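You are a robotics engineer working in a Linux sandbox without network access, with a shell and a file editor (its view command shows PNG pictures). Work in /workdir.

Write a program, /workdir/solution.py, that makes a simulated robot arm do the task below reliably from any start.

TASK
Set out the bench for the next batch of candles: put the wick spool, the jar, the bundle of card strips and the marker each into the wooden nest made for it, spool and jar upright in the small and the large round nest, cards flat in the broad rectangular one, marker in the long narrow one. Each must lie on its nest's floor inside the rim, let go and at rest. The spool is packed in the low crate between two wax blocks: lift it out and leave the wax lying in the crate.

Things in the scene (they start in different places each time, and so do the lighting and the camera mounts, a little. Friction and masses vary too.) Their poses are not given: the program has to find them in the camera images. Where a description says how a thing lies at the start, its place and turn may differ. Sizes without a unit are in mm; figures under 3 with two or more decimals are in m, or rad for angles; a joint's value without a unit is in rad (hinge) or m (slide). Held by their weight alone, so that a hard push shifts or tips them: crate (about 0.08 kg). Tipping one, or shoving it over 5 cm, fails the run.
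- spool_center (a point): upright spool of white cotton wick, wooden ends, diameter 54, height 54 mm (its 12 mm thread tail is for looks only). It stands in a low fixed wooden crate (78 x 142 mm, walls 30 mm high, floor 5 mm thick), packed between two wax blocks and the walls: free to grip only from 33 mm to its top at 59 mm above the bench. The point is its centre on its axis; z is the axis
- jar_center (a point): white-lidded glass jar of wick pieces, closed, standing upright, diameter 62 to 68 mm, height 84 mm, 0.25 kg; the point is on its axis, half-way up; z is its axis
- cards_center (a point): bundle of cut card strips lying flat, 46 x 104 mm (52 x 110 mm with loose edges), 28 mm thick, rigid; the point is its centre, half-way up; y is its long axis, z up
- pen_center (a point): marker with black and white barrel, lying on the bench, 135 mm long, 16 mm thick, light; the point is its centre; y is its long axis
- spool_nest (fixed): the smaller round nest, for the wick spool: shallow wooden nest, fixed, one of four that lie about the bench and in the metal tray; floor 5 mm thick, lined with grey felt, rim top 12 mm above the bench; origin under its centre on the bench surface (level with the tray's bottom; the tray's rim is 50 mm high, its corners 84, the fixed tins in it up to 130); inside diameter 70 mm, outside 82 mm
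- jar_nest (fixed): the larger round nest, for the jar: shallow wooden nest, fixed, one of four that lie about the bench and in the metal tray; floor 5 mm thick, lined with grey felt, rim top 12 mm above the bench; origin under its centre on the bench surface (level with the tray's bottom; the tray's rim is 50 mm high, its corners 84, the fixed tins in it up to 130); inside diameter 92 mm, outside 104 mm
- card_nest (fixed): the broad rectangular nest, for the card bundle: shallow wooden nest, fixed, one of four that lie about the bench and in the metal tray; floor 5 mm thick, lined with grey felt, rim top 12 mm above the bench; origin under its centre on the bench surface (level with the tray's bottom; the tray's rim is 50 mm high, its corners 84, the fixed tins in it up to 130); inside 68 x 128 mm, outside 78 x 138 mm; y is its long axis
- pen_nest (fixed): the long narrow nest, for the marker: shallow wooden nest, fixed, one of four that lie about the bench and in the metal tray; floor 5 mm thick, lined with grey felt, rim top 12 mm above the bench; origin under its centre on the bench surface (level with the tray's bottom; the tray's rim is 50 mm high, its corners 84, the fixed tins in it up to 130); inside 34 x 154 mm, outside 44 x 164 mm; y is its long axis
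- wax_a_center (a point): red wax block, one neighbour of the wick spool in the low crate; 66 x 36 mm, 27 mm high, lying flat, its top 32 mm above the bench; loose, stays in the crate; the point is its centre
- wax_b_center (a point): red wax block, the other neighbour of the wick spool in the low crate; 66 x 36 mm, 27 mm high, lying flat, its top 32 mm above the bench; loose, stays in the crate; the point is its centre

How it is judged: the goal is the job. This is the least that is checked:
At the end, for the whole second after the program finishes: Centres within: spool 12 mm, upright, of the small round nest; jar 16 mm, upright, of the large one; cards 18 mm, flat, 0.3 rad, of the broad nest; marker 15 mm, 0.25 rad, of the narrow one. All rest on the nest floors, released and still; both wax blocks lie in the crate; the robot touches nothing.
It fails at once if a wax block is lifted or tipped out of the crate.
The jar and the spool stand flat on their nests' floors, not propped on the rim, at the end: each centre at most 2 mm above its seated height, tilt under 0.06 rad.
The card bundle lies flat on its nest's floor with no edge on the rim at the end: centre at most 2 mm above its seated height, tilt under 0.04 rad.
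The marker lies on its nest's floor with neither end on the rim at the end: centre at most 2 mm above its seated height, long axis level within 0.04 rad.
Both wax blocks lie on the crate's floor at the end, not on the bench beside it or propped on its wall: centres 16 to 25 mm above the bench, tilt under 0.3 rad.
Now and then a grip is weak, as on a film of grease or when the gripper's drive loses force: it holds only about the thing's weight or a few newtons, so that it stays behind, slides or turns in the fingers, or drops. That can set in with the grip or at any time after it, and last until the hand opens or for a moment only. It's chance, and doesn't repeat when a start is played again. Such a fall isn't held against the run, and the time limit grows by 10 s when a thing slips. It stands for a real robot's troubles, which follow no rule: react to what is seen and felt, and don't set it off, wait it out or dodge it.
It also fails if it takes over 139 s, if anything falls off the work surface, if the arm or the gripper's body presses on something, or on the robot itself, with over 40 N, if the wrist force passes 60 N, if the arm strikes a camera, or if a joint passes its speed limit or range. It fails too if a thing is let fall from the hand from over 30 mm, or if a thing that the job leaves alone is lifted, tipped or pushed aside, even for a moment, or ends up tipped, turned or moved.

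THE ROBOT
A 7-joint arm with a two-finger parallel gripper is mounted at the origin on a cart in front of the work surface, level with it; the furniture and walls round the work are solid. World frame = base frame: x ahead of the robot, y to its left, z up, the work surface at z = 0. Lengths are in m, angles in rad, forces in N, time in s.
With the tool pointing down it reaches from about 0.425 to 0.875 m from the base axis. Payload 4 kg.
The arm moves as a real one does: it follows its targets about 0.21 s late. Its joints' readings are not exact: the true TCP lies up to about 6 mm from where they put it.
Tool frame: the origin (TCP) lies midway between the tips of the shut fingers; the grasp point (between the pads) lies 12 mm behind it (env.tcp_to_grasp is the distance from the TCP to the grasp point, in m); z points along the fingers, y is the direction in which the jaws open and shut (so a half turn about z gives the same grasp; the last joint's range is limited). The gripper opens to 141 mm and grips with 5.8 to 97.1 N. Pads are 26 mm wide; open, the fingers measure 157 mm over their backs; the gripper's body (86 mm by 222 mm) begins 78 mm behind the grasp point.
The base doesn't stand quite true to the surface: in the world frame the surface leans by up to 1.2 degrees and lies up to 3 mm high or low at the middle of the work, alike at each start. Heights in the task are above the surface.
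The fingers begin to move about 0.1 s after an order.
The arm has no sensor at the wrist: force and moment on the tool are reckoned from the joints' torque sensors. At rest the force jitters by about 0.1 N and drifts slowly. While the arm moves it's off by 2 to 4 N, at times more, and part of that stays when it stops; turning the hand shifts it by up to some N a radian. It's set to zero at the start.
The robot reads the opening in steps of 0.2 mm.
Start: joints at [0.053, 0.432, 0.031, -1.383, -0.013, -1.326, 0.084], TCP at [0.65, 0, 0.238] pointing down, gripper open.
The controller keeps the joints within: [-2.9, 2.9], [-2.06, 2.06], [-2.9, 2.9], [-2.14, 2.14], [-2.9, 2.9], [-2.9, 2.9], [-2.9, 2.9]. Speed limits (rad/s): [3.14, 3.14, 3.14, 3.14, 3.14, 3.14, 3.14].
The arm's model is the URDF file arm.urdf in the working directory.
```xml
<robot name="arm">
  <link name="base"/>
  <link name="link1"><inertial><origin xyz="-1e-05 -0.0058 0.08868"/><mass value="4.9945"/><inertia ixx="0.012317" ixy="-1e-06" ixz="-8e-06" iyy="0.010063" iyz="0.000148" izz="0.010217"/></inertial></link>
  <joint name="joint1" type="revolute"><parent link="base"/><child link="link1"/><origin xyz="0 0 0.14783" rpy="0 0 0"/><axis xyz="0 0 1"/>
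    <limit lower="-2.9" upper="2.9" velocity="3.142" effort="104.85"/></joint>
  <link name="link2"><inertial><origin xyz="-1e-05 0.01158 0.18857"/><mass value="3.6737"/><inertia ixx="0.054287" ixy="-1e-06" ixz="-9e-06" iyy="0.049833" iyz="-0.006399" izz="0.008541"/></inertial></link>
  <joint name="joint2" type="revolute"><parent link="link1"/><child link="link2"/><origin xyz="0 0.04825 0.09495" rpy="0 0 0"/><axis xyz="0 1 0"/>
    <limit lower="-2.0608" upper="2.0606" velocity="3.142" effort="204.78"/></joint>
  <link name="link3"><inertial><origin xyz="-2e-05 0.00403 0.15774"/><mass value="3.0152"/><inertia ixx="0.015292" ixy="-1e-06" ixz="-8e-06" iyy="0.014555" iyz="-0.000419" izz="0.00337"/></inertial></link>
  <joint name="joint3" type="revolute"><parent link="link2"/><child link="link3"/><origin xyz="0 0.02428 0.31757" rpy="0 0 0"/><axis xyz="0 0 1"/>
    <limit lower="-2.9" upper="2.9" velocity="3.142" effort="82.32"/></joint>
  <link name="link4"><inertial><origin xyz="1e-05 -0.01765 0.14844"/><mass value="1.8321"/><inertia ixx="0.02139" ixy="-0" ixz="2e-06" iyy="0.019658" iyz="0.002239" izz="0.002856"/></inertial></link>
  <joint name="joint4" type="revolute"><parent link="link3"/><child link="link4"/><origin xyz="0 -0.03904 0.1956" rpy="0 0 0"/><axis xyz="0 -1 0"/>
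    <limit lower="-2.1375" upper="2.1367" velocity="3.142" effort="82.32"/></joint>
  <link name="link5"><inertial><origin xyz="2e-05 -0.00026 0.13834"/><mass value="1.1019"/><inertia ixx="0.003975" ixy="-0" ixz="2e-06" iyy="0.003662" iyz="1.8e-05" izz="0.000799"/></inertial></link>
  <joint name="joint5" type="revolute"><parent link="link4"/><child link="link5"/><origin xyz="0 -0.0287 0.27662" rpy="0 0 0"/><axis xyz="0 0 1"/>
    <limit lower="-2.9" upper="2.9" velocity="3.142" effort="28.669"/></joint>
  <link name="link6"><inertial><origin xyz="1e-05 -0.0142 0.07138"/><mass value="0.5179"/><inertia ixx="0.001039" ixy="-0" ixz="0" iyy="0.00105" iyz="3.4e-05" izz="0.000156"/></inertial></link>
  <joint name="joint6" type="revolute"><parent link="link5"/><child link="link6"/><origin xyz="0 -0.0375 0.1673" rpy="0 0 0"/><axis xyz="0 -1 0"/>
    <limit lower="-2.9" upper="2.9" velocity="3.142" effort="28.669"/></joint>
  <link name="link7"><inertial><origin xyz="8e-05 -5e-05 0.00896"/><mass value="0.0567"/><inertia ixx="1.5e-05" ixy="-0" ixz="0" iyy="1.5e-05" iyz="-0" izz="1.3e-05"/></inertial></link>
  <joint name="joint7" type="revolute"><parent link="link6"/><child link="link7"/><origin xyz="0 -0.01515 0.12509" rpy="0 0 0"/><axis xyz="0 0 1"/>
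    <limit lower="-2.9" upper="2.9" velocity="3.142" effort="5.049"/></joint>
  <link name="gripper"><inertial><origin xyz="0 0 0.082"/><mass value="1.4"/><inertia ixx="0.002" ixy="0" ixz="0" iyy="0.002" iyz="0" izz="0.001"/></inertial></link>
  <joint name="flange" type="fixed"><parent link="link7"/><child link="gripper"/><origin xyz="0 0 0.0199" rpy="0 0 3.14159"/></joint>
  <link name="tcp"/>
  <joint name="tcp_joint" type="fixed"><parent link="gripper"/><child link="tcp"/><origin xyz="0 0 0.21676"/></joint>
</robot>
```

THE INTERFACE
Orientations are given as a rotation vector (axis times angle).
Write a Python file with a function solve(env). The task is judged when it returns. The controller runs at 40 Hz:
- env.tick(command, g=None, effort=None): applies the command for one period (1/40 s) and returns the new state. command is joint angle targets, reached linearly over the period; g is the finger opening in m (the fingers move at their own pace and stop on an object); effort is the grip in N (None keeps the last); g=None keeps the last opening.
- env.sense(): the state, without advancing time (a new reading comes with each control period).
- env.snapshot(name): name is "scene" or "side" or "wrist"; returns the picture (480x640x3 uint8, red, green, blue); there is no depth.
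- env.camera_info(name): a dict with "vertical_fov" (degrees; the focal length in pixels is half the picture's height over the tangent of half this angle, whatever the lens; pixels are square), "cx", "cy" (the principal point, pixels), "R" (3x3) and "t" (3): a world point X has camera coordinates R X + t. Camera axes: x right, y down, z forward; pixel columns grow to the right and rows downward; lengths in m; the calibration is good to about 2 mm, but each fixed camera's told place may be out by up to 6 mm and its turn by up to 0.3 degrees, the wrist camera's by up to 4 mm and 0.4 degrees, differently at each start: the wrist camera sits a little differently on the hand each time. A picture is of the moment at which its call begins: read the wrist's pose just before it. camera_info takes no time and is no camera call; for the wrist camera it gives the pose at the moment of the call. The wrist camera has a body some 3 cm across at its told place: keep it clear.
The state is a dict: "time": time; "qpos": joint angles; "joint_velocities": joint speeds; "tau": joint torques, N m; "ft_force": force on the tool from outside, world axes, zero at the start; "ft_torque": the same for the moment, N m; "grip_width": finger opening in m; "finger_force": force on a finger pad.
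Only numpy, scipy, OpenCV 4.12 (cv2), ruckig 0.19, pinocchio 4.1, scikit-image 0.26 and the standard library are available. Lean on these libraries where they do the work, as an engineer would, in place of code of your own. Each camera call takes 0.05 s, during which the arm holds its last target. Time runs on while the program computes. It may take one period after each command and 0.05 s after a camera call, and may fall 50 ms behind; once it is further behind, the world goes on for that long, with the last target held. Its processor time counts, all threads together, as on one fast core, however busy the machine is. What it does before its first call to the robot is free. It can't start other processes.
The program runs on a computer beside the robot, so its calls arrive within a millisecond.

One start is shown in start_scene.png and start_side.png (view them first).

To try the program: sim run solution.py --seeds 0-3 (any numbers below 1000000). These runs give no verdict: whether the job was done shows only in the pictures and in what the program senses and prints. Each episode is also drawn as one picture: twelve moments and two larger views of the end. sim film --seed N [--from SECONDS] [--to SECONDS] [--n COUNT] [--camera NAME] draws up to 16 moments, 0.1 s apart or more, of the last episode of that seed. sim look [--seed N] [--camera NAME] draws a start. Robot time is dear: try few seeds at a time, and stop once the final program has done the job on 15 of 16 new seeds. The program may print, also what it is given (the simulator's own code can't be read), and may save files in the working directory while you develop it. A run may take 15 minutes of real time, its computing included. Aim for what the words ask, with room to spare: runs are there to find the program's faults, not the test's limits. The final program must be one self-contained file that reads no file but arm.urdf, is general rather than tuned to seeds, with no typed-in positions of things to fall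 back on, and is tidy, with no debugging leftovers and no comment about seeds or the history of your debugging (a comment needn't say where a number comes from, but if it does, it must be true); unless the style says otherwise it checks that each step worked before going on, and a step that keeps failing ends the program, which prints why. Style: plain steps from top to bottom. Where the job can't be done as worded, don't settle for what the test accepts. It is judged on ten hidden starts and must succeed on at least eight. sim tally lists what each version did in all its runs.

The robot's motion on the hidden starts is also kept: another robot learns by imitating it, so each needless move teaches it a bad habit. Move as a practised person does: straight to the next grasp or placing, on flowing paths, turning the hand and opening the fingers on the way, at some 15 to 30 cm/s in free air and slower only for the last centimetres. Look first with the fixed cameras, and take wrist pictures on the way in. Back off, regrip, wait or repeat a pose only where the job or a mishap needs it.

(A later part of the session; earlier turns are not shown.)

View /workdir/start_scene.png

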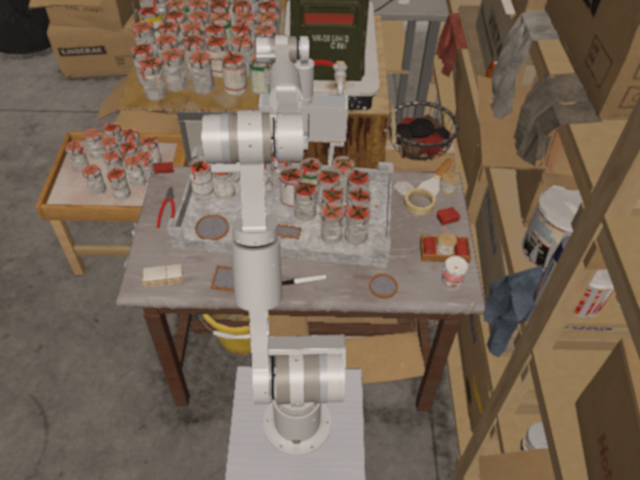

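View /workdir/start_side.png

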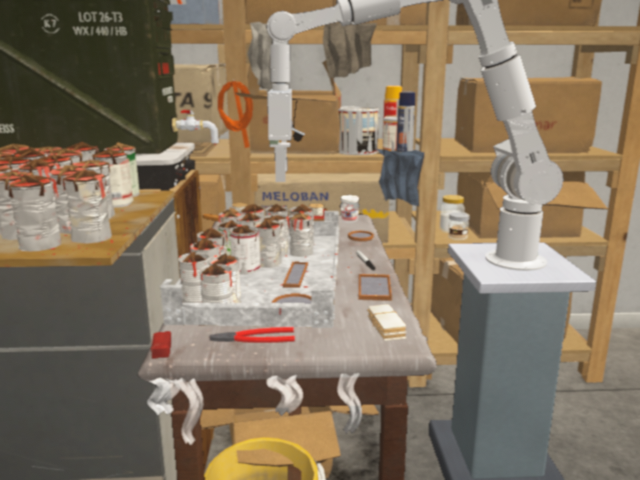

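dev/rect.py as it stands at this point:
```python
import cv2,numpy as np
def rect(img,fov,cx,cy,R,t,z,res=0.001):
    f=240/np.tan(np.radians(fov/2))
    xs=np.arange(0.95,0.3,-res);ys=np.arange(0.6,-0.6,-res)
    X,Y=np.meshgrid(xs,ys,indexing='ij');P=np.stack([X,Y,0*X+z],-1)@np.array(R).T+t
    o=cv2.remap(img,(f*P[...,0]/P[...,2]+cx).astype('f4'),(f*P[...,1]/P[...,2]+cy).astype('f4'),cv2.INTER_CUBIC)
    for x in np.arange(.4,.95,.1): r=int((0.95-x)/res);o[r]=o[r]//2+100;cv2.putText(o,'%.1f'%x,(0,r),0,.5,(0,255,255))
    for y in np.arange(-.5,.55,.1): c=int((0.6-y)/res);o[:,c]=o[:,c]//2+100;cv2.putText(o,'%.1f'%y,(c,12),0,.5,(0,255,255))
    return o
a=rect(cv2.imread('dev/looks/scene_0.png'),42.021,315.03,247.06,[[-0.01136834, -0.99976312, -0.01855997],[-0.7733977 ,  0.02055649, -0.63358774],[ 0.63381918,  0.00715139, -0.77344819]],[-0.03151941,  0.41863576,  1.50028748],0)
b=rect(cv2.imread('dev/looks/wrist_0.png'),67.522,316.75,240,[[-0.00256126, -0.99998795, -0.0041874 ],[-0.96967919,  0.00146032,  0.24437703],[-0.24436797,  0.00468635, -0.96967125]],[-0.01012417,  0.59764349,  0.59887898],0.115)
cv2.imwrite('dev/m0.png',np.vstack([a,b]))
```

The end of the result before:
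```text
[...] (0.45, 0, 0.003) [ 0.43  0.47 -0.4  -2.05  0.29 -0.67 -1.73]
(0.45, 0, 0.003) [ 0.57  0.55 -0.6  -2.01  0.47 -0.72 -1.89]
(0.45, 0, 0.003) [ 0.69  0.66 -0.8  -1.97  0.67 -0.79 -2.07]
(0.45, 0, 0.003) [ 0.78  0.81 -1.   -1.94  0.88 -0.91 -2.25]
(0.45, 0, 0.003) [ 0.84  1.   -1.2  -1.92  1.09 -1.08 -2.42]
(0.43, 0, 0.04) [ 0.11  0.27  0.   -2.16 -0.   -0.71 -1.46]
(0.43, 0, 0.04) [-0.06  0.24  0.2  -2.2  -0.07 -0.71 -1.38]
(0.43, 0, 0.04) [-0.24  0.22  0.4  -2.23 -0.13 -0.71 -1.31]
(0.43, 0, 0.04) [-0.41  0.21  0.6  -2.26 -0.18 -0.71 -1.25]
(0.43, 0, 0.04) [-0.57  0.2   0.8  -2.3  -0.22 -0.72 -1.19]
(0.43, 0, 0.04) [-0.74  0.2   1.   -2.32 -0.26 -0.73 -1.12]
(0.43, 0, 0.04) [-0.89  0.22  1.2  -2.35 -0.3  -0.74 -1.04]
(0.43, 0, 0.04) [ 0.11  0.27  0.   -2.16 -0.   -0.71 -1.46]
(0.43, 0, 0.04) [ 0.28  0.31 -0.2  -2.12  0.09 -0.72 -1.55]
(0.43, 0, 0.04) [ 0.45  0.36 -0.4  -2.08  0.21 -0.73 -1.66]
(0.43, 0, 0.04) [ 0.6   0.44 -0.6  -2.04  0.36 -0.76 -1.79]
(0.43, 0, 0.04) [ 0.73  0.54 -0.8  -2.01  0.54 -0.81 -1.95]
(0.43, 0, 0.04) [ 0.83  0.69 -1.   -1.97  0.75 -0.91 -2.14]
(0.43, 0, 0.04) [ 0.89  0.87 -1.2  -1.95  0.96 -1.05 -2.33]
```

```bash
cd /workdir; mkdir -p dev/data; cat > dev/survey.py <<'E'
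import numpy as np, pinocchio as pin, pickle, time
def solve(env):
    m=pin.buildModelFromUrdf('arm.urdf');d=m.createData();F=m.getFrameId('tcp')
    def fk(q):
        pin.framesForwardKinematics(m,d,q);return d.oMf[F].homogeneous.copy()
    def ik(q,p):
        R=pin.rpy.rpyToMatrix(np.pi,0,p[3]);q=q.copy()
        u=np.clip((0.6-np.hypot(*p[:2]))/0.18,0,1);q[2]=0.034-0.55*u*u*(3-2*u)
        for i in range(4):
            J=pin.computeFrameJacobian(m,d,q,F,pin.LOCAL_WORLD_ALIGNED);T=fk(q)
            e=np.r_[p[:3]-T[:3,3],pin.log3(R@T[:3,:3].T)]
            idx=[0,1,3,4,5,6];q[idx]+=np.linalg.solve(J[:,idx],e)
        return q
    S=dict(s=env.sense());S['q']=S['s']['qpos'].copy();S['p']=np.r_[fk(S['q'])[:3,3],0]
    shots=[];log=[]
    def shot(c,tag):
        s=env.sense();i=env.camera_info(c);shots.append(dict(cam=c,tag=tag,info=i,T=fk(s['qpos']),s=s,img=env.snapshot(c)))
    def tick(p,g=None,e=None):
        S['p']=p;S['q']=ik(S['q'],p);s=S['s']=env.tick(S['q'],g,e)
        log.append(np.r_[s['time'],p,fk(s['qpos'])[:3,3],s['ft_force'],s['grip_width'],s['finger_force']]);return s
    def move(p,g=None,mid=None,v=.25):
        p=np.array(p,float);a=S['p'];n=int(max(np.linalg.norm((p-a)[:3])/v*1.5,abs(p-a)[3]/1.0,.5)*40)
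        for k in range(1,n+1):
            u=k/n;tick(a+(p-a)*u*u*(3-2*u),g)
            if mid and k==n//2+8: shot('wrist',mid)
    def wait(t,g=None):
        for k in range(int(t*40)):tick(S['p'],g)
    for c in ('scene','side','wrist'):shot(c,'start')
    Y=np.pi/2
    for k,p in enumerate([(.58,-.37,.2,Y),(.45,-.37,.15,Y),(.45,-.37,.1,Y),(.45,-.19,.13,Y),(.46,0,.13,Y),(.44,.17,.13,Y),(.44,.36,.13,Y)]):
        move(p,mid='moving' if k in(3,4) else None);wait(.5);shot('wrist','p%d'%k)
        if k in(0,):shot('scene','p%d'%k)
    for g in (.08,.04,0.0):
        wait(1.0,g);shot('wrist','g')
    if FIRST:
      for xy in [(.5,.36),(.37,.27),(.42,-.27),(.52,-.45),(.47,.1)]:
        move((*S['p'][:2],.12,Y));move((*xy,.12,Y));move((*xy,.02,Y));wait(.4);f0=S['s']['ft_force'][2]
        while S['p'][2]>-.02:
            s=tick(S['p']-[0,0,.012/40,0])
            if s['ft_force'][2]-f0>6:break
        wait(.4);print(xy,fk(S['s']['qpos'])[:3,3],S['p'],S['s']['ft_force'],f0);shot('wrist','touch');shot('side','touch')
      move((*S['p'][:2],.12,Y))
    pickle.dump((shots,np.array(log)),open('dev/data/survey_%d.pkl'%int(abs(shots[0]['info']['t'][0])*1e6),'wb'))
FIRST=True
E
sim run dev/survey.py --seeds 0; ls dev/data pics
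```

```text
seed 0: stopped at 30.77 s: the force at the wrist passed 60 N (30.77 s)
  peaks (forces smoothed over 0.04 s; joint_speed as a share of its limit): {'wrist_N': 60.05, 'joint_speed': 0.45}
  printed:
    (0.5, 0.36) [ 0.50008322  0.3599044  -0.00569309] [ 0.5         0.36       -0.0085      1.57079633] [-14.31992447  -7.82609943  17.34806184] -0.09269981225968715
    (0.37, 0.27) [ 0.36997894  0.26998372 -0.00319611] [ 0.37        0.27       -0.0055      1.57079633] [-14.59241853  -6.03002065  26.18335055] -0.8651438812227775
seed 0 drawn, picture: /workdir/pics/film_3_0.png
1 run
dev/data:

pics:
film_3_0.png
look_1.png
look_2.png
look_3.png
look_4.png
look_5.png
look_6.png
look_7.png
```

View /workdir/pics/film_3_0.png

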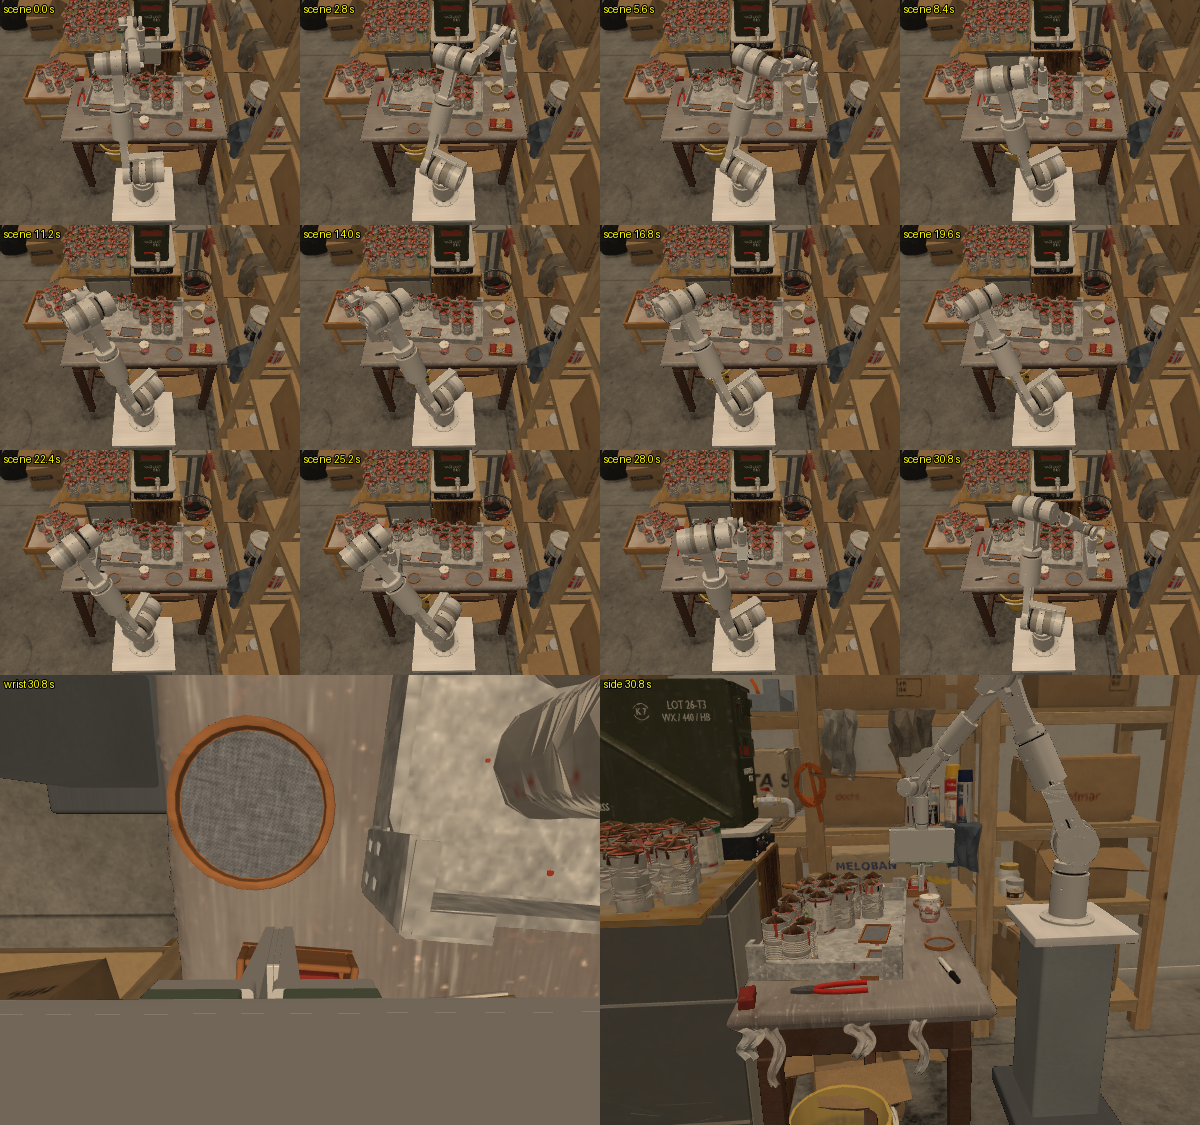

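```bash
cd /workdir; python - <<'E'
s=open('dev/survey.py').read()
s=s.replace("[(.5,.36),(.37,.27),(.42,-.27),(.52,-.45),(.47,.1)]","[(.5,.36),(.45,.1),(.52,-.42),(.65,-.31)]")
s=s.replace("    if FIRST:\n","    save=lambda:pickle.dump((shots,np.array(log)),open('dev/data/survey_%d.pkl'%int(abs(shots[0]['info']['t'][0])*1e6),'wb'))\n    save()\n    if FIRST:\n").replace("shot('side','touch')","save()").replace("(*xy,.02,Y)","(*xy,.015,Y)").replace(">6:",">4:")
open('dev/survey.py','w').write(s)
E
sim run dev/survey.py --seeds 0; ls dev/data
cat > dev/v.py <<'E'
import pickle,glob,cv2,numpy as np
shots,log=pickle.load(open(glob.glob('dev/data/survey*')[0],'rb'))
ims=[s['img'][:380,:,::-1] for s in shots if s['cam']=='wrist'][1:13]
cv2.imwrite(f'dev/m0.png',np.vstack([np.hstack(ims[i:i+3]) for i in range(0,12,3)]))
E
python dev/v.py; python -c "import matplotlib"
```

View /workdir/dev/m0.png

```text
seed 0: ran (39.48 s)
  peaks (forces smoothed over 0.04 s; joint_speed as a share of its limit): {'wrist_N': 28.53, 'joint_speed': 0.45}
  printed:
    (0.5, 0.36) [ 0.5000721   0.35991405 -0.00567019] [ 0.5         0.36       -0.0081      1.57079633] [-13.67715074  -8.3367886   14.81042897] -0.09650610355359018
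    (0.45, 0.1) [ 0.44997875  0.09998482 -0.00355551] [ 0.45        0.1        -0.006       1.57079633] [-14.64383448  -3.83995167  27.59629656] -0.3439087798219581
    (0.52, -0.42) [ 0.5201269  -0.41988965 -0.003638  ] [ 0.52       -0.42       -0.006       1.57079633] [-11.78394219  -2.96022207  13.03354861] -0.21199418143546095
    (0.65, -0.31) [ 0.65005298 -0.30991969 -0.00544072] [ 0.65       -0.31       -0.0078      1.57079633] [-12.82334801  -4.0792415   10.95911189] -0.4649831688591364
seed 0 drawn, picture: /workdir/pics/film_4_0.png
1 run
survey_31519.pkl
Traceback (most recent call last):
  File "<string>", line 1, in <module>
    import matplotlib
ModuleNotFoundError: No module named 'matplotlib'
```

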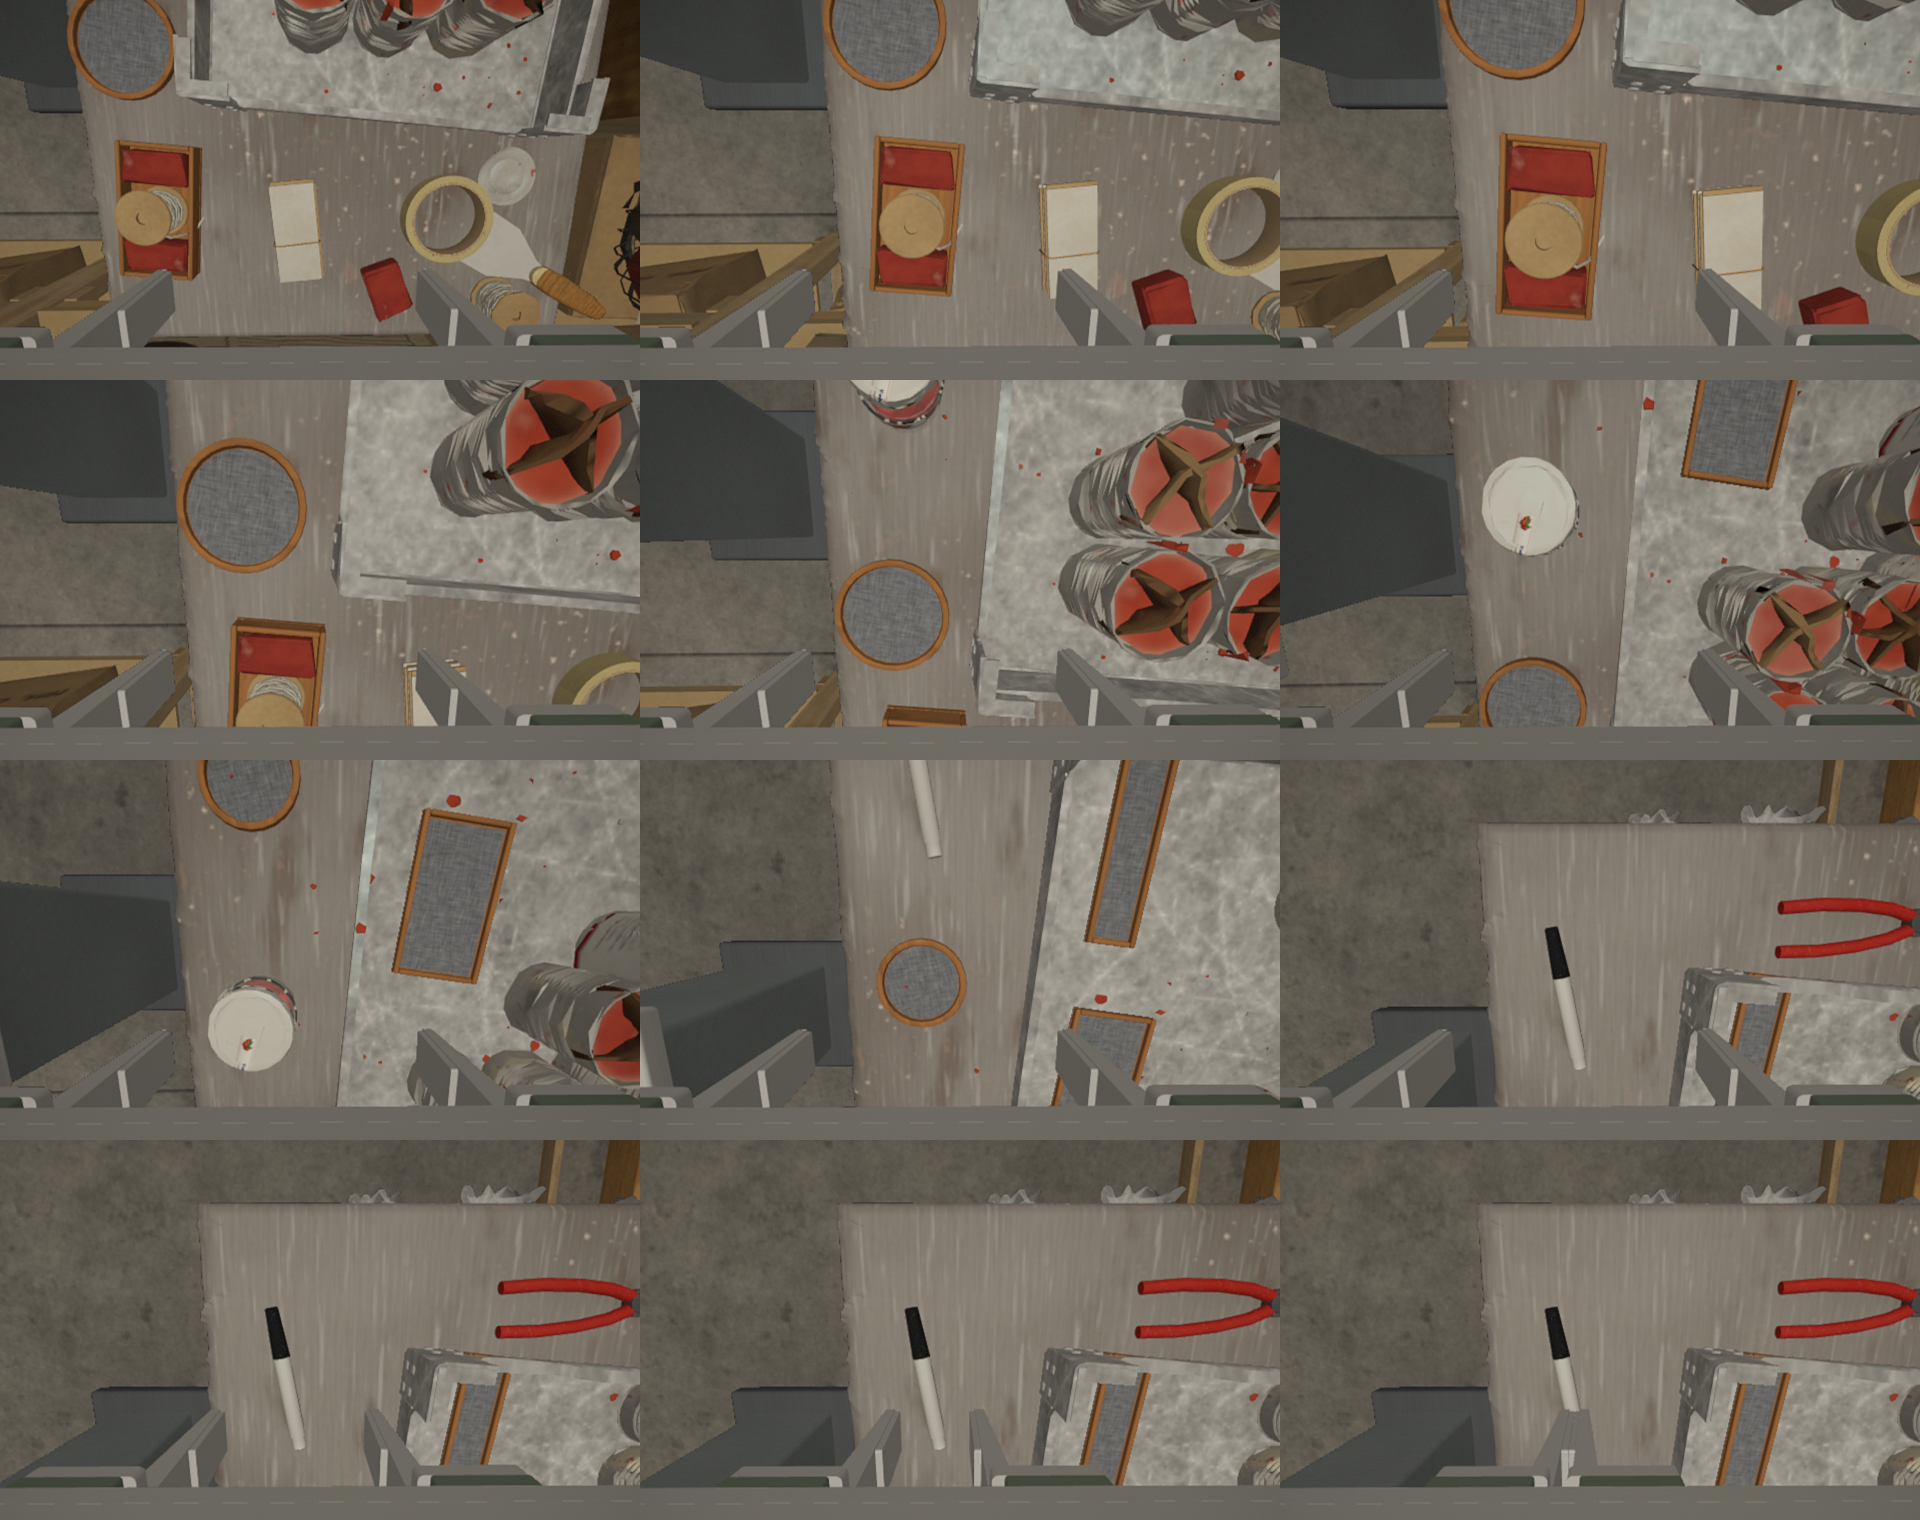

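```bash
cd /workdir; cat > dev/v.py <<'E'
import pickle,glob,cv2,numpy as np
np.set_printoptions(precision=4,suppress=True,linewidth=160)
shots,log=pickle.load(open(glob.glob('dev/data/survey*')[0],'rb'))
W=[s for s in shots if s['cam']=='wrist']
z=lambda i,x,y,w,h,k:cv2.resize(W[i]['img'][y:y+h,x:x+w,::-1],None,fx=k,fy=k,interpolation=cv2.INTER_CUBIC)
cv2.imwrite('dev/m0.png',np.vstack([np.hstack([z(10,380,180,200,170,4),z(13,380,100,200,170,4)]),np.hstack([z(11,200,200,200,170,4),z(10,40,200,200,170,4)])]))
i=np.argmax(log[:,10]>5)
print(log[i-30:i+22])
print(log[:75:2])
j=np.where(np.abs(np.diff(log[:,11]))>1e-4)[0];print(log[j[0]-6:j[0]+25,[0,11,12]])
j=np.where(np.diff(log[:,0])>.03)[0]
for k in j[5:7]: print(log[k-3:k+14,:8])
E
python dev/v.py
```

View /workdir/dev/m0.png

```text
[[ 18.5      0.5      0.36     0.0003   1.5708   0.5001   0.3599   0.0027  -9.766   -7.0424  -0.3614   0.0004   0.    ]
 [ 18.525    0.5      0.36     0.       1.5708   0.5001   0.3599   0.0024  -9.6968  -7.0592  -0.2211   0.0004   0.    ]
 [ 18.55     0.5      0.36    -0.0003   1.5708   0.5001   0.3599   0.0021  -9.7293  -6.9208  -0.219    0.0004   0.    ]
 [ 18.575    0.5      0.36    -0.0006   1.5708   0.5001   0.3599   0.0018  -9.6579  -6.9697  -0.1413   0.0004   0.    ]
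 [ 18.6      0.5      0.36    -0.0009   1.5708   0.5001   0.3599   0.0015  -9.7112  -6.9918  -0.3151   0.0004   0.    ]
 [ 18.625    0.5      0.36    -0.0012   1.5708   0.5001   0.3599   0.0012  -9.8298  -6.7838  -0.5384   0.0004   0.    ]
 [ 18.65     0.5      0.36    -0.0015   1.5708   0.5001   0.3599   0.0009  -9.8048  -6.7919  -0.4414   0.0004   0.    ]
 [ 18.675    0.5      0.36    -0.0018   1.5708   0.5001   0.3599   0.0006  -9.7335  -6.7474  -0.4125   0.0004   0.    ]
 [ 18.7      0.5      0.36    -0.0021   1.5708   0.5001   0.3599   0.0003  -9.7961  -6.8657  -0.4807   0.0004   0.    ]
 [ 18.725    0.5      0.36    -0.0024   1.5708   0.5001   0.3599  -0.     -10.0148  -6.8288  -0.5385   0.0004   0.    ]
 [ 18.75     0.5      0.36    -0.0027   1.5708   0.5001   0.3599  -0.0003 -10.0146  -6.8489  -0.5682   0.0004   0.    ]
 [ 18.775    0.5      0.36    -0.003    1.5708   0.5001   0.3599  -0.0006  -9.898   -6.7236  -0.5842   0.0004   0.    ]
 [ 18.8      0.5      0.36    -0.0033   1.5708   0.5001   0.3599  -0.0009  -9.9494  -6.6746  -0.5646   0.0004   0.    ]
 [ 18.825    0.5      0.36    -0.0036   1.5708   0.5001   0.3599  -0.0012  -9.9697  -6.6306  -0.5804   0.0004   0.    ]
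 [ 18.85     0.5      0.36    -0.0039   1.5708   0.5001   0.3599  -0.0015  -9.8627  -6.8117  -0.6127   0.0004   0.    ]
 [ 18.875    0.5      0.36    -0.0042   1.5708   0.5001   0.3599  -0.0018  -9.7763  -6.8927  -0.5982   0.0004   0.    ]
 [ 18.9      0.5      0.36    -0.0045   1.5708   0.5001   0.3599  -0.0021  -9.5761  -6.9604  -0.6172   0.0004   0.    ]
 [ 18.925    0.5      0.36    -0.0048   1.5708   0.5001   0.3599  -0.0024  -9.5106  -7.0211  -0.5321   0.0004   0.    ]
 [ 18.95     0.5      0.36    -0.0051   1.5708   0.5001   0.3599  -0.0027  -9.4931  -7.0393  -0.6522   0.0004   0.    ]
 [ 18.975    0.5      0.36    -0.0054   1.5708   0.5001   0.3599  -0.003   -9.639   -7.1247  -0.6155   0.0004   0.    ]
 [ 19.       0.5      0.36    -0.0057   1.5708   0.5001   0.3599  -0.0033  -9.6129  -7.1964  -0.6298   0.0004   0.    ]
 [ 19.025    0.5      0.36    -0.006    1.5708   0.5001   0.3599  -0.0036  -9.4769  -7.1381  -0.6169   0.0004   0.    ]
 [ 19.05     0.5      0.36    -0.0063   1.5708   0.5001   0.3599  -0.0039  -9.3082  -7.1897  -0.6353   0.0004   0.    ]
 [ 19.075    0.5      0.36    -0.0066   1.5708   0.5001   0.3599  -0.0042  -9.4062  -7.2519  -0.6413   0.0004   0.    ]
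 [ 19.1      0.5      0.36    -0.0069   1.5708   0.5001   0.3599  -0.0045  -9.338   -7.0598  -0.5276   0.0004   0.    ]
 [ 19.125    0.5      0.36    -0.0072   1.5708   0.5001   0.3599  -0.0048  -9.3899  -7.0351  -0.4832   0.0004   0.    ]
 [ 19.15     0.5      0.36    -0.0075   1.5708   0.5001   0.3599  -0.0051  -9.3039  -7.0347  -0.5807   0.0004   0.    ]
 [ 19.175    0.5      0.36    -0.0078   1.5708   0.5001   0.3599  -0.0054  -9.4929  -6.7472  -0.586    0.0004   0.0017]
 [ 19.2      0.5      0.36    -0.0081   1.5708   0.5001   0.3599  -0.0055 -10.6599  -7.139    4.0561   0.0004   2.3119]
 [ 19.225    0.5      0.36    -0.0081   1.5708   0.5001   0.3599  -0.0056 -10.7713  -7.2162   4.8754   0.0004   2.7326]
 [ 19.25     0.5      0.36    -0.0081   1.5708   0.5001   0.3599  -0.0056 -11.6808  -7.3283   8.5596   0.0004   4.6748]
 [ 19.275    0.5      0.36    -0.0081   1.5708   0.5001   0.3599  -0.0056 -11.7947  -7.4027   9.0346   0.0004   4.7829]
 [ 19.3      0.5      0.36    -0.0081   1.5708   0.5001   0.3599  -0.0056 -12.2176  -7.558   10.9711   0.0004   5.8165]
 [ 19.325    0.5      0.36    -0.0081   1.5708   0.5001   0.3599  -0.0056 -12.6175  -7.702   11.7697   0.0004   6.2173]
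 [ 19.35     0.5      0.36    -0.0081   1.5708   0.5001   0.3599  -0.0056 -12.882   -7.9294  12.6178   0.0004   6.6462]
 [ 19.375    0.5      0.36    -0.0081   1.5708   0.5001   0.3599  -0.0057 -13.1045  -7.9852  13.0866   0.0004   6.8788]
 [ 19.4      0.5      0.36    -0.0081   1.5708   0.5001   0.3599  -0.0057 -13.2639  -8.1322  13.5541   0.0004   7.1077]
 [ 19.425    0.5      0.36    -0.0081   1.5708   0.5001   0.3599  -0.0057 -13.3284  -8.1443  13.8858   0.0004   7.2591]
 [ 19.45     0.5      0.36    -0.0081   1.5708   0.5001   0.3599  -0.0057 -13.4725  -8.1953  14.165    0.0004   7.3889]
 [ 19.475    0.5      0.36    -0.0081   1.5708   0.5001   0.3599  -0.0057 -13.5142  -8.2541  14.2803   0.0004   7.481 ]
 [ 19.5      0.5      0.36    -0.0081   1.5708   0.5001   0.3599  -0.0057 -13.5914  -8.2768  14.4762   0.0004   7.555 ]
 [ 19.525    0.5      0.36    -0.0081   1.5708   0.5001   0.3599  -0.0057 -13.5843  -8.3395  14.5789   0.0004   7.6099]
 [ 19.55     0.5      0.36    -0.0081   1.5708   0.5001   0.3599  -0.0057 -13.6617  -8.3359  14.6362   0.0004   7.6574]
 [ 19.575    0.5      0.36    -0.0081   1.5708   0.5001   0.3599  -0.0057 -13.6534  -8.3126  14.7372   0.0004   7.6851]
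 [ 19.6      0.5      0.36    -0.0081   1.5708   0.5001   0.3599  -0.0057 -13.6772  -8.3368  14.8104   0.0004   7.7084]
 [ 19.675    0.5      0.36    -0.0077   1.5708   0.5001   0.3599  -0.0057 -13.7548  -8.3921  14.902    0.0004   7.7592]
 [ 19.7      0.5      0.36    -0.0065   1.5708   0.5001   0.3599  -0.0057 -13.7399  -8.365   14.8649   0.0004   7.7635]
 [ 19.725    0.5      0.36    -0.0045   1.5708   0.5001   0.3599  -0.0057 -13.7552  -8.367   14.93     0.0004   7.7625]
 [ 19.75     0.5      0.36    -0.0019   1.5708   0.5001   0.3599  -0.0057 -13.765   -8.3795  14.9076   0.0004   7.7613]
 [ 19.775    0.5      0.36     0.0014   1.5708   0.5001   0.3599  -0.0057 -13.7882  -8.3649  14.9211   0.0004   7.757 ]
 [ 19.8      0.5      0.36     0.0052   1.5708   0.5001   0.3599  -0.0057 -13.7473  -8.3121  14.9251   0.0004   7.7583]
 [ 19.825    0.5      0.36     0.0096   1.5708   0.5001   0.3599  -0.0057 -13.4662  -8.1401  14.5405   0.0004   7.6289]]
[[ 0.175   0.6492  0.0013  0.2381  0.0006  0.6493  0.0015  0.2381  0.0141  0.0266  0.0027  0.1406  0.    ]
 [ 0.225   0.6491  0.0003  0.238   0.005   0.6493  0.0015  0.2382  0.0616 -0.0312 -0.1891  0.1406  0.    ]
 [ 0.275   0.6487 -0.0018  0.2378  0.0137  0.6493  0.0015  0.2384  0.0485 -0.187  -0.0812  0.1406  0.    ]
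 [ 0.325   0.6481 -0.0048  0.2375  0.0265  0.6493  0.0013  0.2388 -0.3738 -0.333   0.0756  0.1406  0.    ]
 [ 0.375   0.6474 -0.0087  0.2371  0.0431  0.6498  0.0009  0.2392 -0.2094 -0.1596  0.0894  0.1406  0.    ]
 [ 0.425   0.6465 -0.0135  0.2366  0.0633  0.6502  0.0005  0.2396  0.0319 -0.3089  0.3857  0.1406  0.    ]
 [ 0.475   0.6454 -0.0191  0.236   0.087   0.65   -0.0001  0.2394 -0.0437 -0.3754 -0.2647  0.1406  0.    ]
 [ 0.525   0.6442 -0.0255  0.2353  0.114   0.6493 -0.0017  0.2389 -0.4361  1.4362 -0.5457  0.1406  0.    ]
 [ 0.575   0.6429 -0.0326  0.2346  0.144   0.6485 -0.0063  0.2384 -0.6429  0.1482 -0.9813  0.1406  0.    ]
 [ 0.625   0.6415 -0.0403  0.2338  0.1768  0.6474 -0.0112  0.2379 -0.7141 -0.036  -0.5326  0.1406  0.    ]
 [ 0.675   0.6399 -0.0487  0.2329  0.2123  0.6465 -0.0165  0.2373 -0.9997  0.9115 -0.5051  0.1406  0.    ]
 [ 0.725   0.6382 -0.0577  0.232   0.2503  0.6454 -0.0229  0.2367 -1.0617  0.8112 -0.8214  0.1406  0.    ]
 [ 0.775   0.6365 -0.0672  0.2311  0.2905  0.6442 -0.03    0.236  -1.7717  1.3274 -0.6024  0.1406  0.    ]
 [ 0.825   0.6346 -0.0772  0.23    0.3328  0.6429 -0.0376  0.2352 -1.5615  1.4182 -0.0593  0.1406  0.    ]
 [ 0.875   0.6326 -0.0877  0.229   0.3769  0.6414 -0.046   0.2343 -1.7871  0.9607  0.1106  0.1406  0.    ]
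 [ 0.925   0.6306 -0.0985  0.2278  0.4227  0.6399 -0.0549  0.2335 -1.7944  0.6816 -0.5779  0.1406  0.    ]
 [ 0.975   0.6285 -0.1096  0.2267  0.4699  0.6382 -0.0643  0.2325 -2.2776  0.8549 -0.4581  0.1406  0.    ]
 [ 1.025   0.6264 -0.1211  0.2255  0.5184  0.6365 -0.0742  0.2315 -1.6676  1.084  -0.3759  0.1406  0.    ]
 [ 1.075   0.6242 -0.1328  0.2243  0.5679  0.6347 -0.0845  0.2305 -3.0485  0.6546 -0.3348  0.1406  0.    ]
 [ 1.125   0.622  -0.1447  0.2231  0.6182  0.6328 -0.0953  0.2294 -3.3326  0.699  -0.6991  0.1406  0.    ]
 [ 1.175   0.6198 -0.1568  0.2219  0.6693  0.6308 -0.1063  0.2283 -3.7107  0.2695 -0.5901  0.1406  0.    ]
 [ 1.225   0.6175 -0.169   0.2206  0.7207  0.6288 -0.1177  0.2276 -3.504   0.0255 -0.715   0.1406  0.    ]
 [ 1.275   0.6152 -0.1812  0.2194  0.7725  0.6268 -0.1293  0.2271 -4.4227 -0.3371  0.3353  0.1406  0.    ]
 [ 1.325   0.6129 -0.1934  0.2181  0.8242  0.6247 -0.1411  0.2269 -5.5636 -0.1759  0.0192  0.1406  0.    ]
 [ 1.375   0.6106 -0.2056  0.2169  0.8758  0.6226 -0.1531  0.2267 -5.7007 -0.1156 -0.2095  0.1406  0.    ]
 [ 1.425   0.6084 -0.2178  0.2156  0.9271  0.6201 -0.1652  0.2256 -5.6749  0.2056 -0.7888  0.1406  0.    ]
 [ 1.475   0.6061 -0.2298  0.2144  0.9778  0.6173 -0.1772  0.224  -5.9542 -0.4753 -0.3663  0.1406  0.    ]
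 [ 1.525   0.6039 -0.2416  0.2132  1.0278  0.6142 -0.1891  0.222  -6.6471 -0.7822 -0.0987  0.1406  0.    ]
 [ 1.575   0.6018 -0.2532  0.212   1.0768  0.6114 -0.2011  0.2202 -7.6797 -0.9269 -0.6629  0.1406  0.    ]
 [ 1.625   0.5997 -0.2645  0.2108  1.1247  0.609  -0.2131  0.2189 -6.649  -0.8643 -0.5717  0.1406  0.    ]
 [ 1.675   0.5976 -0.2755  0.2097  1.1712  0.6067 -0.2254  0.2177 -7.2386 -1.0287 -1.1393  0.1406  0.    ]
 [ 1.725   0.5956 -0.2861  0.2086  1.2162  0.6044 -0.2375  0.2165 -7.6724 -1.5546 -1.2242  0.1406  0.    ]
 [ 1.775   0.5937 -0.2964  0.2076  1.2594  0.602  -0.2497  0.2153 -7.4737 -1.7641 -1.6048  0.1406  0.    ]
 [ 1.825   0.5919 -0.3061  0.2066  1.3006  0.5995 -0.262   0.2142 -7.2627 -2.722  -0.6972  0.1406  0.    ]
 [ 1.875   0.5902 -0.3154  0.2056  1.3398  0.597  -0.2742  0.2131 -8.0243 -3.2439 -1.2956  0.1406  0.    ]
 [ 1.925   0.5886 -0.3241  0.2047  1.3765  0.5949 -0.2853  0.212  -8.1353 -3.9314 -1.3067  0.1406  0.    ]
 [ 1.975   0.5871 -0.3321  0.2039  1.4107  0.5936 -0.2948  0.211  -7.7302 -2.5568 -0.9493  0.1406  0.    ]
 [ 2.025   0.5857 -0.3396  0.2031  1.4422  0.5922 -0.3044  0.21   -8.4265 -2.7839 -1.6911  0.1406  0.    ]]
[[12.      0.1406  0.    ]
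 [12.025   0.1406  0.    ]
 [12.05    0.1406  0.    ]
 [12.125   0.1406  0.    ]
 [12.15    0.1406  0.    ]
 [12.175   0.1406  0.    ]
 [12.2     0.1406  0.    ]
 [12.225   0.1395  0.    ]
 [12.25    0.1374  0.    ]
 [12.275   0.1347  0.    ]
 [12.3     0.1317  0.    ]
 [12.325   0.1284  0.    ]
 [12.35    0.1251  0.    ]
 [12.375   0.1216  0.    ]
 [12.4     0.1181  0.    ]
 [12.425   0.1146  0.    ]
 [12.45    0.1111  0.    ]
 [12.475   0.1076  0.    ]
 [12.5     0.1041  0.    ]
 [12.525   0.1005  0.    ]
 [12.55    0.097   0.    ]
 [12.575   0.0935  0.    ]
 [12.6     0.09    0.    ]
 [12.625   0.0863  0.    ]
 [12.65    0.0837  0.    ]
 [12.675   0.0822  0.    ]
 [12.7     0.0813  0.    ]
 [12.725   0.0808  0.    ]
 [12.75    0.0804  0.    ]
 [12.775   0.0802  0.    ]
 [12.8     0.0802  0.    ]]
[[ 7.8     0.4565 -0.0669  0.13    1.5708  0.4537 -0.1167  0.1301]
 [ 7.825   0.4568 -0.0609  0.13    1.5708  0.4541 -0.1107  0.1301]
 [ 7.85    0.4571 -0.055   0.13    1.5708  0.4545 -0.1047  0.1301]
 [ 7.875   0.4574 -0.0493  0.13    1.5708  0.4549 -0.0986  0.1301]
 [ 7.95    0.4577 -0.0437  0.13    1.5708  0.4558 -0.0802  0.1301]
 [ 7.975   0.458  -0.0384  0.13    1.5708  0.456  -0.0741  0.1301]
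 [ 8.      0.4582 -0.0333  0.13    1.5708  0.4563 -0.068   0.1301]
 [ 8.025   0.4585 -0.0285  0.13    1.5708  0.4566 -0.0619  0.13  ]
 [ 8.05    0.4587 -0.024   0.13    1.5708  0.457  -0.0571  0.13  ]
 [ 8.075   0.459  -0.0198  0.13    1.5708  0.4571 -0.0531  0.13  ]
 [ 8.1     0.4592 -0.0159  0.13    1.5708  0.4572 -0.049   0.13  ]
 [ 8.125   0.4593 -0.0124  0.13    1.5708  0.4573 -0.0449  0.1301]
 [ 8.15    0.4595 -0.0092  0.13    1.5708  0.4574 -0.0407  0.1301]
 [ 8.175   0.4597 -0.0065  0.13    1.5708  0.4575 -0.0364  0.1301]
 [ 8.2     0.4598 -0.0042  0.13    1.5708  0.4577 -0.0321  0.1301]
 [ 8.225   0.4599 -0.0024  0.13    1.5708  0.458  -0.0278  0.1301]
 [ 8.25    0.4599 -0.0011  0.13    1.5708  0.4582 -0.0236  0.1301]]
[[ 8.725   0.46    0.      0.13    1.5708  0.4597 -0.0001  0.1301]
 [ 8.75    0.46    0.      0.13    1.5708  0.4597 -0.      0.1301]
 [ 8.775   0.46    0.      0.13    1.5708  0.4597 -0.0001  0.1301]
 [ 8.8     0.46    0.      0.13    1.5708  0.4597 -0.0001  0.1301]
 [ 8.875   0.46    0.0003  0.13    1.5708  0.4597 -0.0002  0.1301]
 [ 8.9     0.4599  0.0012  0.13    1.5708  0.4597 -0.0002  0.1301]
 [ 8.925   0.4597  0.0026  0.13    1.5708  0.4597 -0.0002  0.1301]
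 [ 8.95    0.4595  0.0045  0.13    1.5708  0.4597 -0.0001  0.1301]
 [ 8.975   0.4592  0.007   0.13    1.5708  0.4598 -0.      0.1301]
 [ 9.      0.4588  0.0099  0.13    1.5708  0.4598  0.0001  0.1301]
 [ 9.025   0.4585  0.0132  0.13    1.5708  0.4598  0.0002  0.1301]
 [ 9.05    0.458   0.0169  0.13    1.5708  0.4598  0.0004  0.1302]
 [ 9.075   0.4575  0.021   0.13    1.5708  0.4598  0.0005  0.1302]
 [ 9.1     0.457   0.0254  0.13    1.5708  0.4598  0.0007  0.1303]
 [ 9.125   0.4565  0.0301  0.13    1.5708  0.4597  0.0021  0.1303]
 [ 9.15    0.4559  0.0352  0.13    1.5708  0.4595  0.0047  0.1303]
 [ 9.175   0.4552  0.0404  0.13    1.5708  0.4592  0.0077  0.1301]]
```

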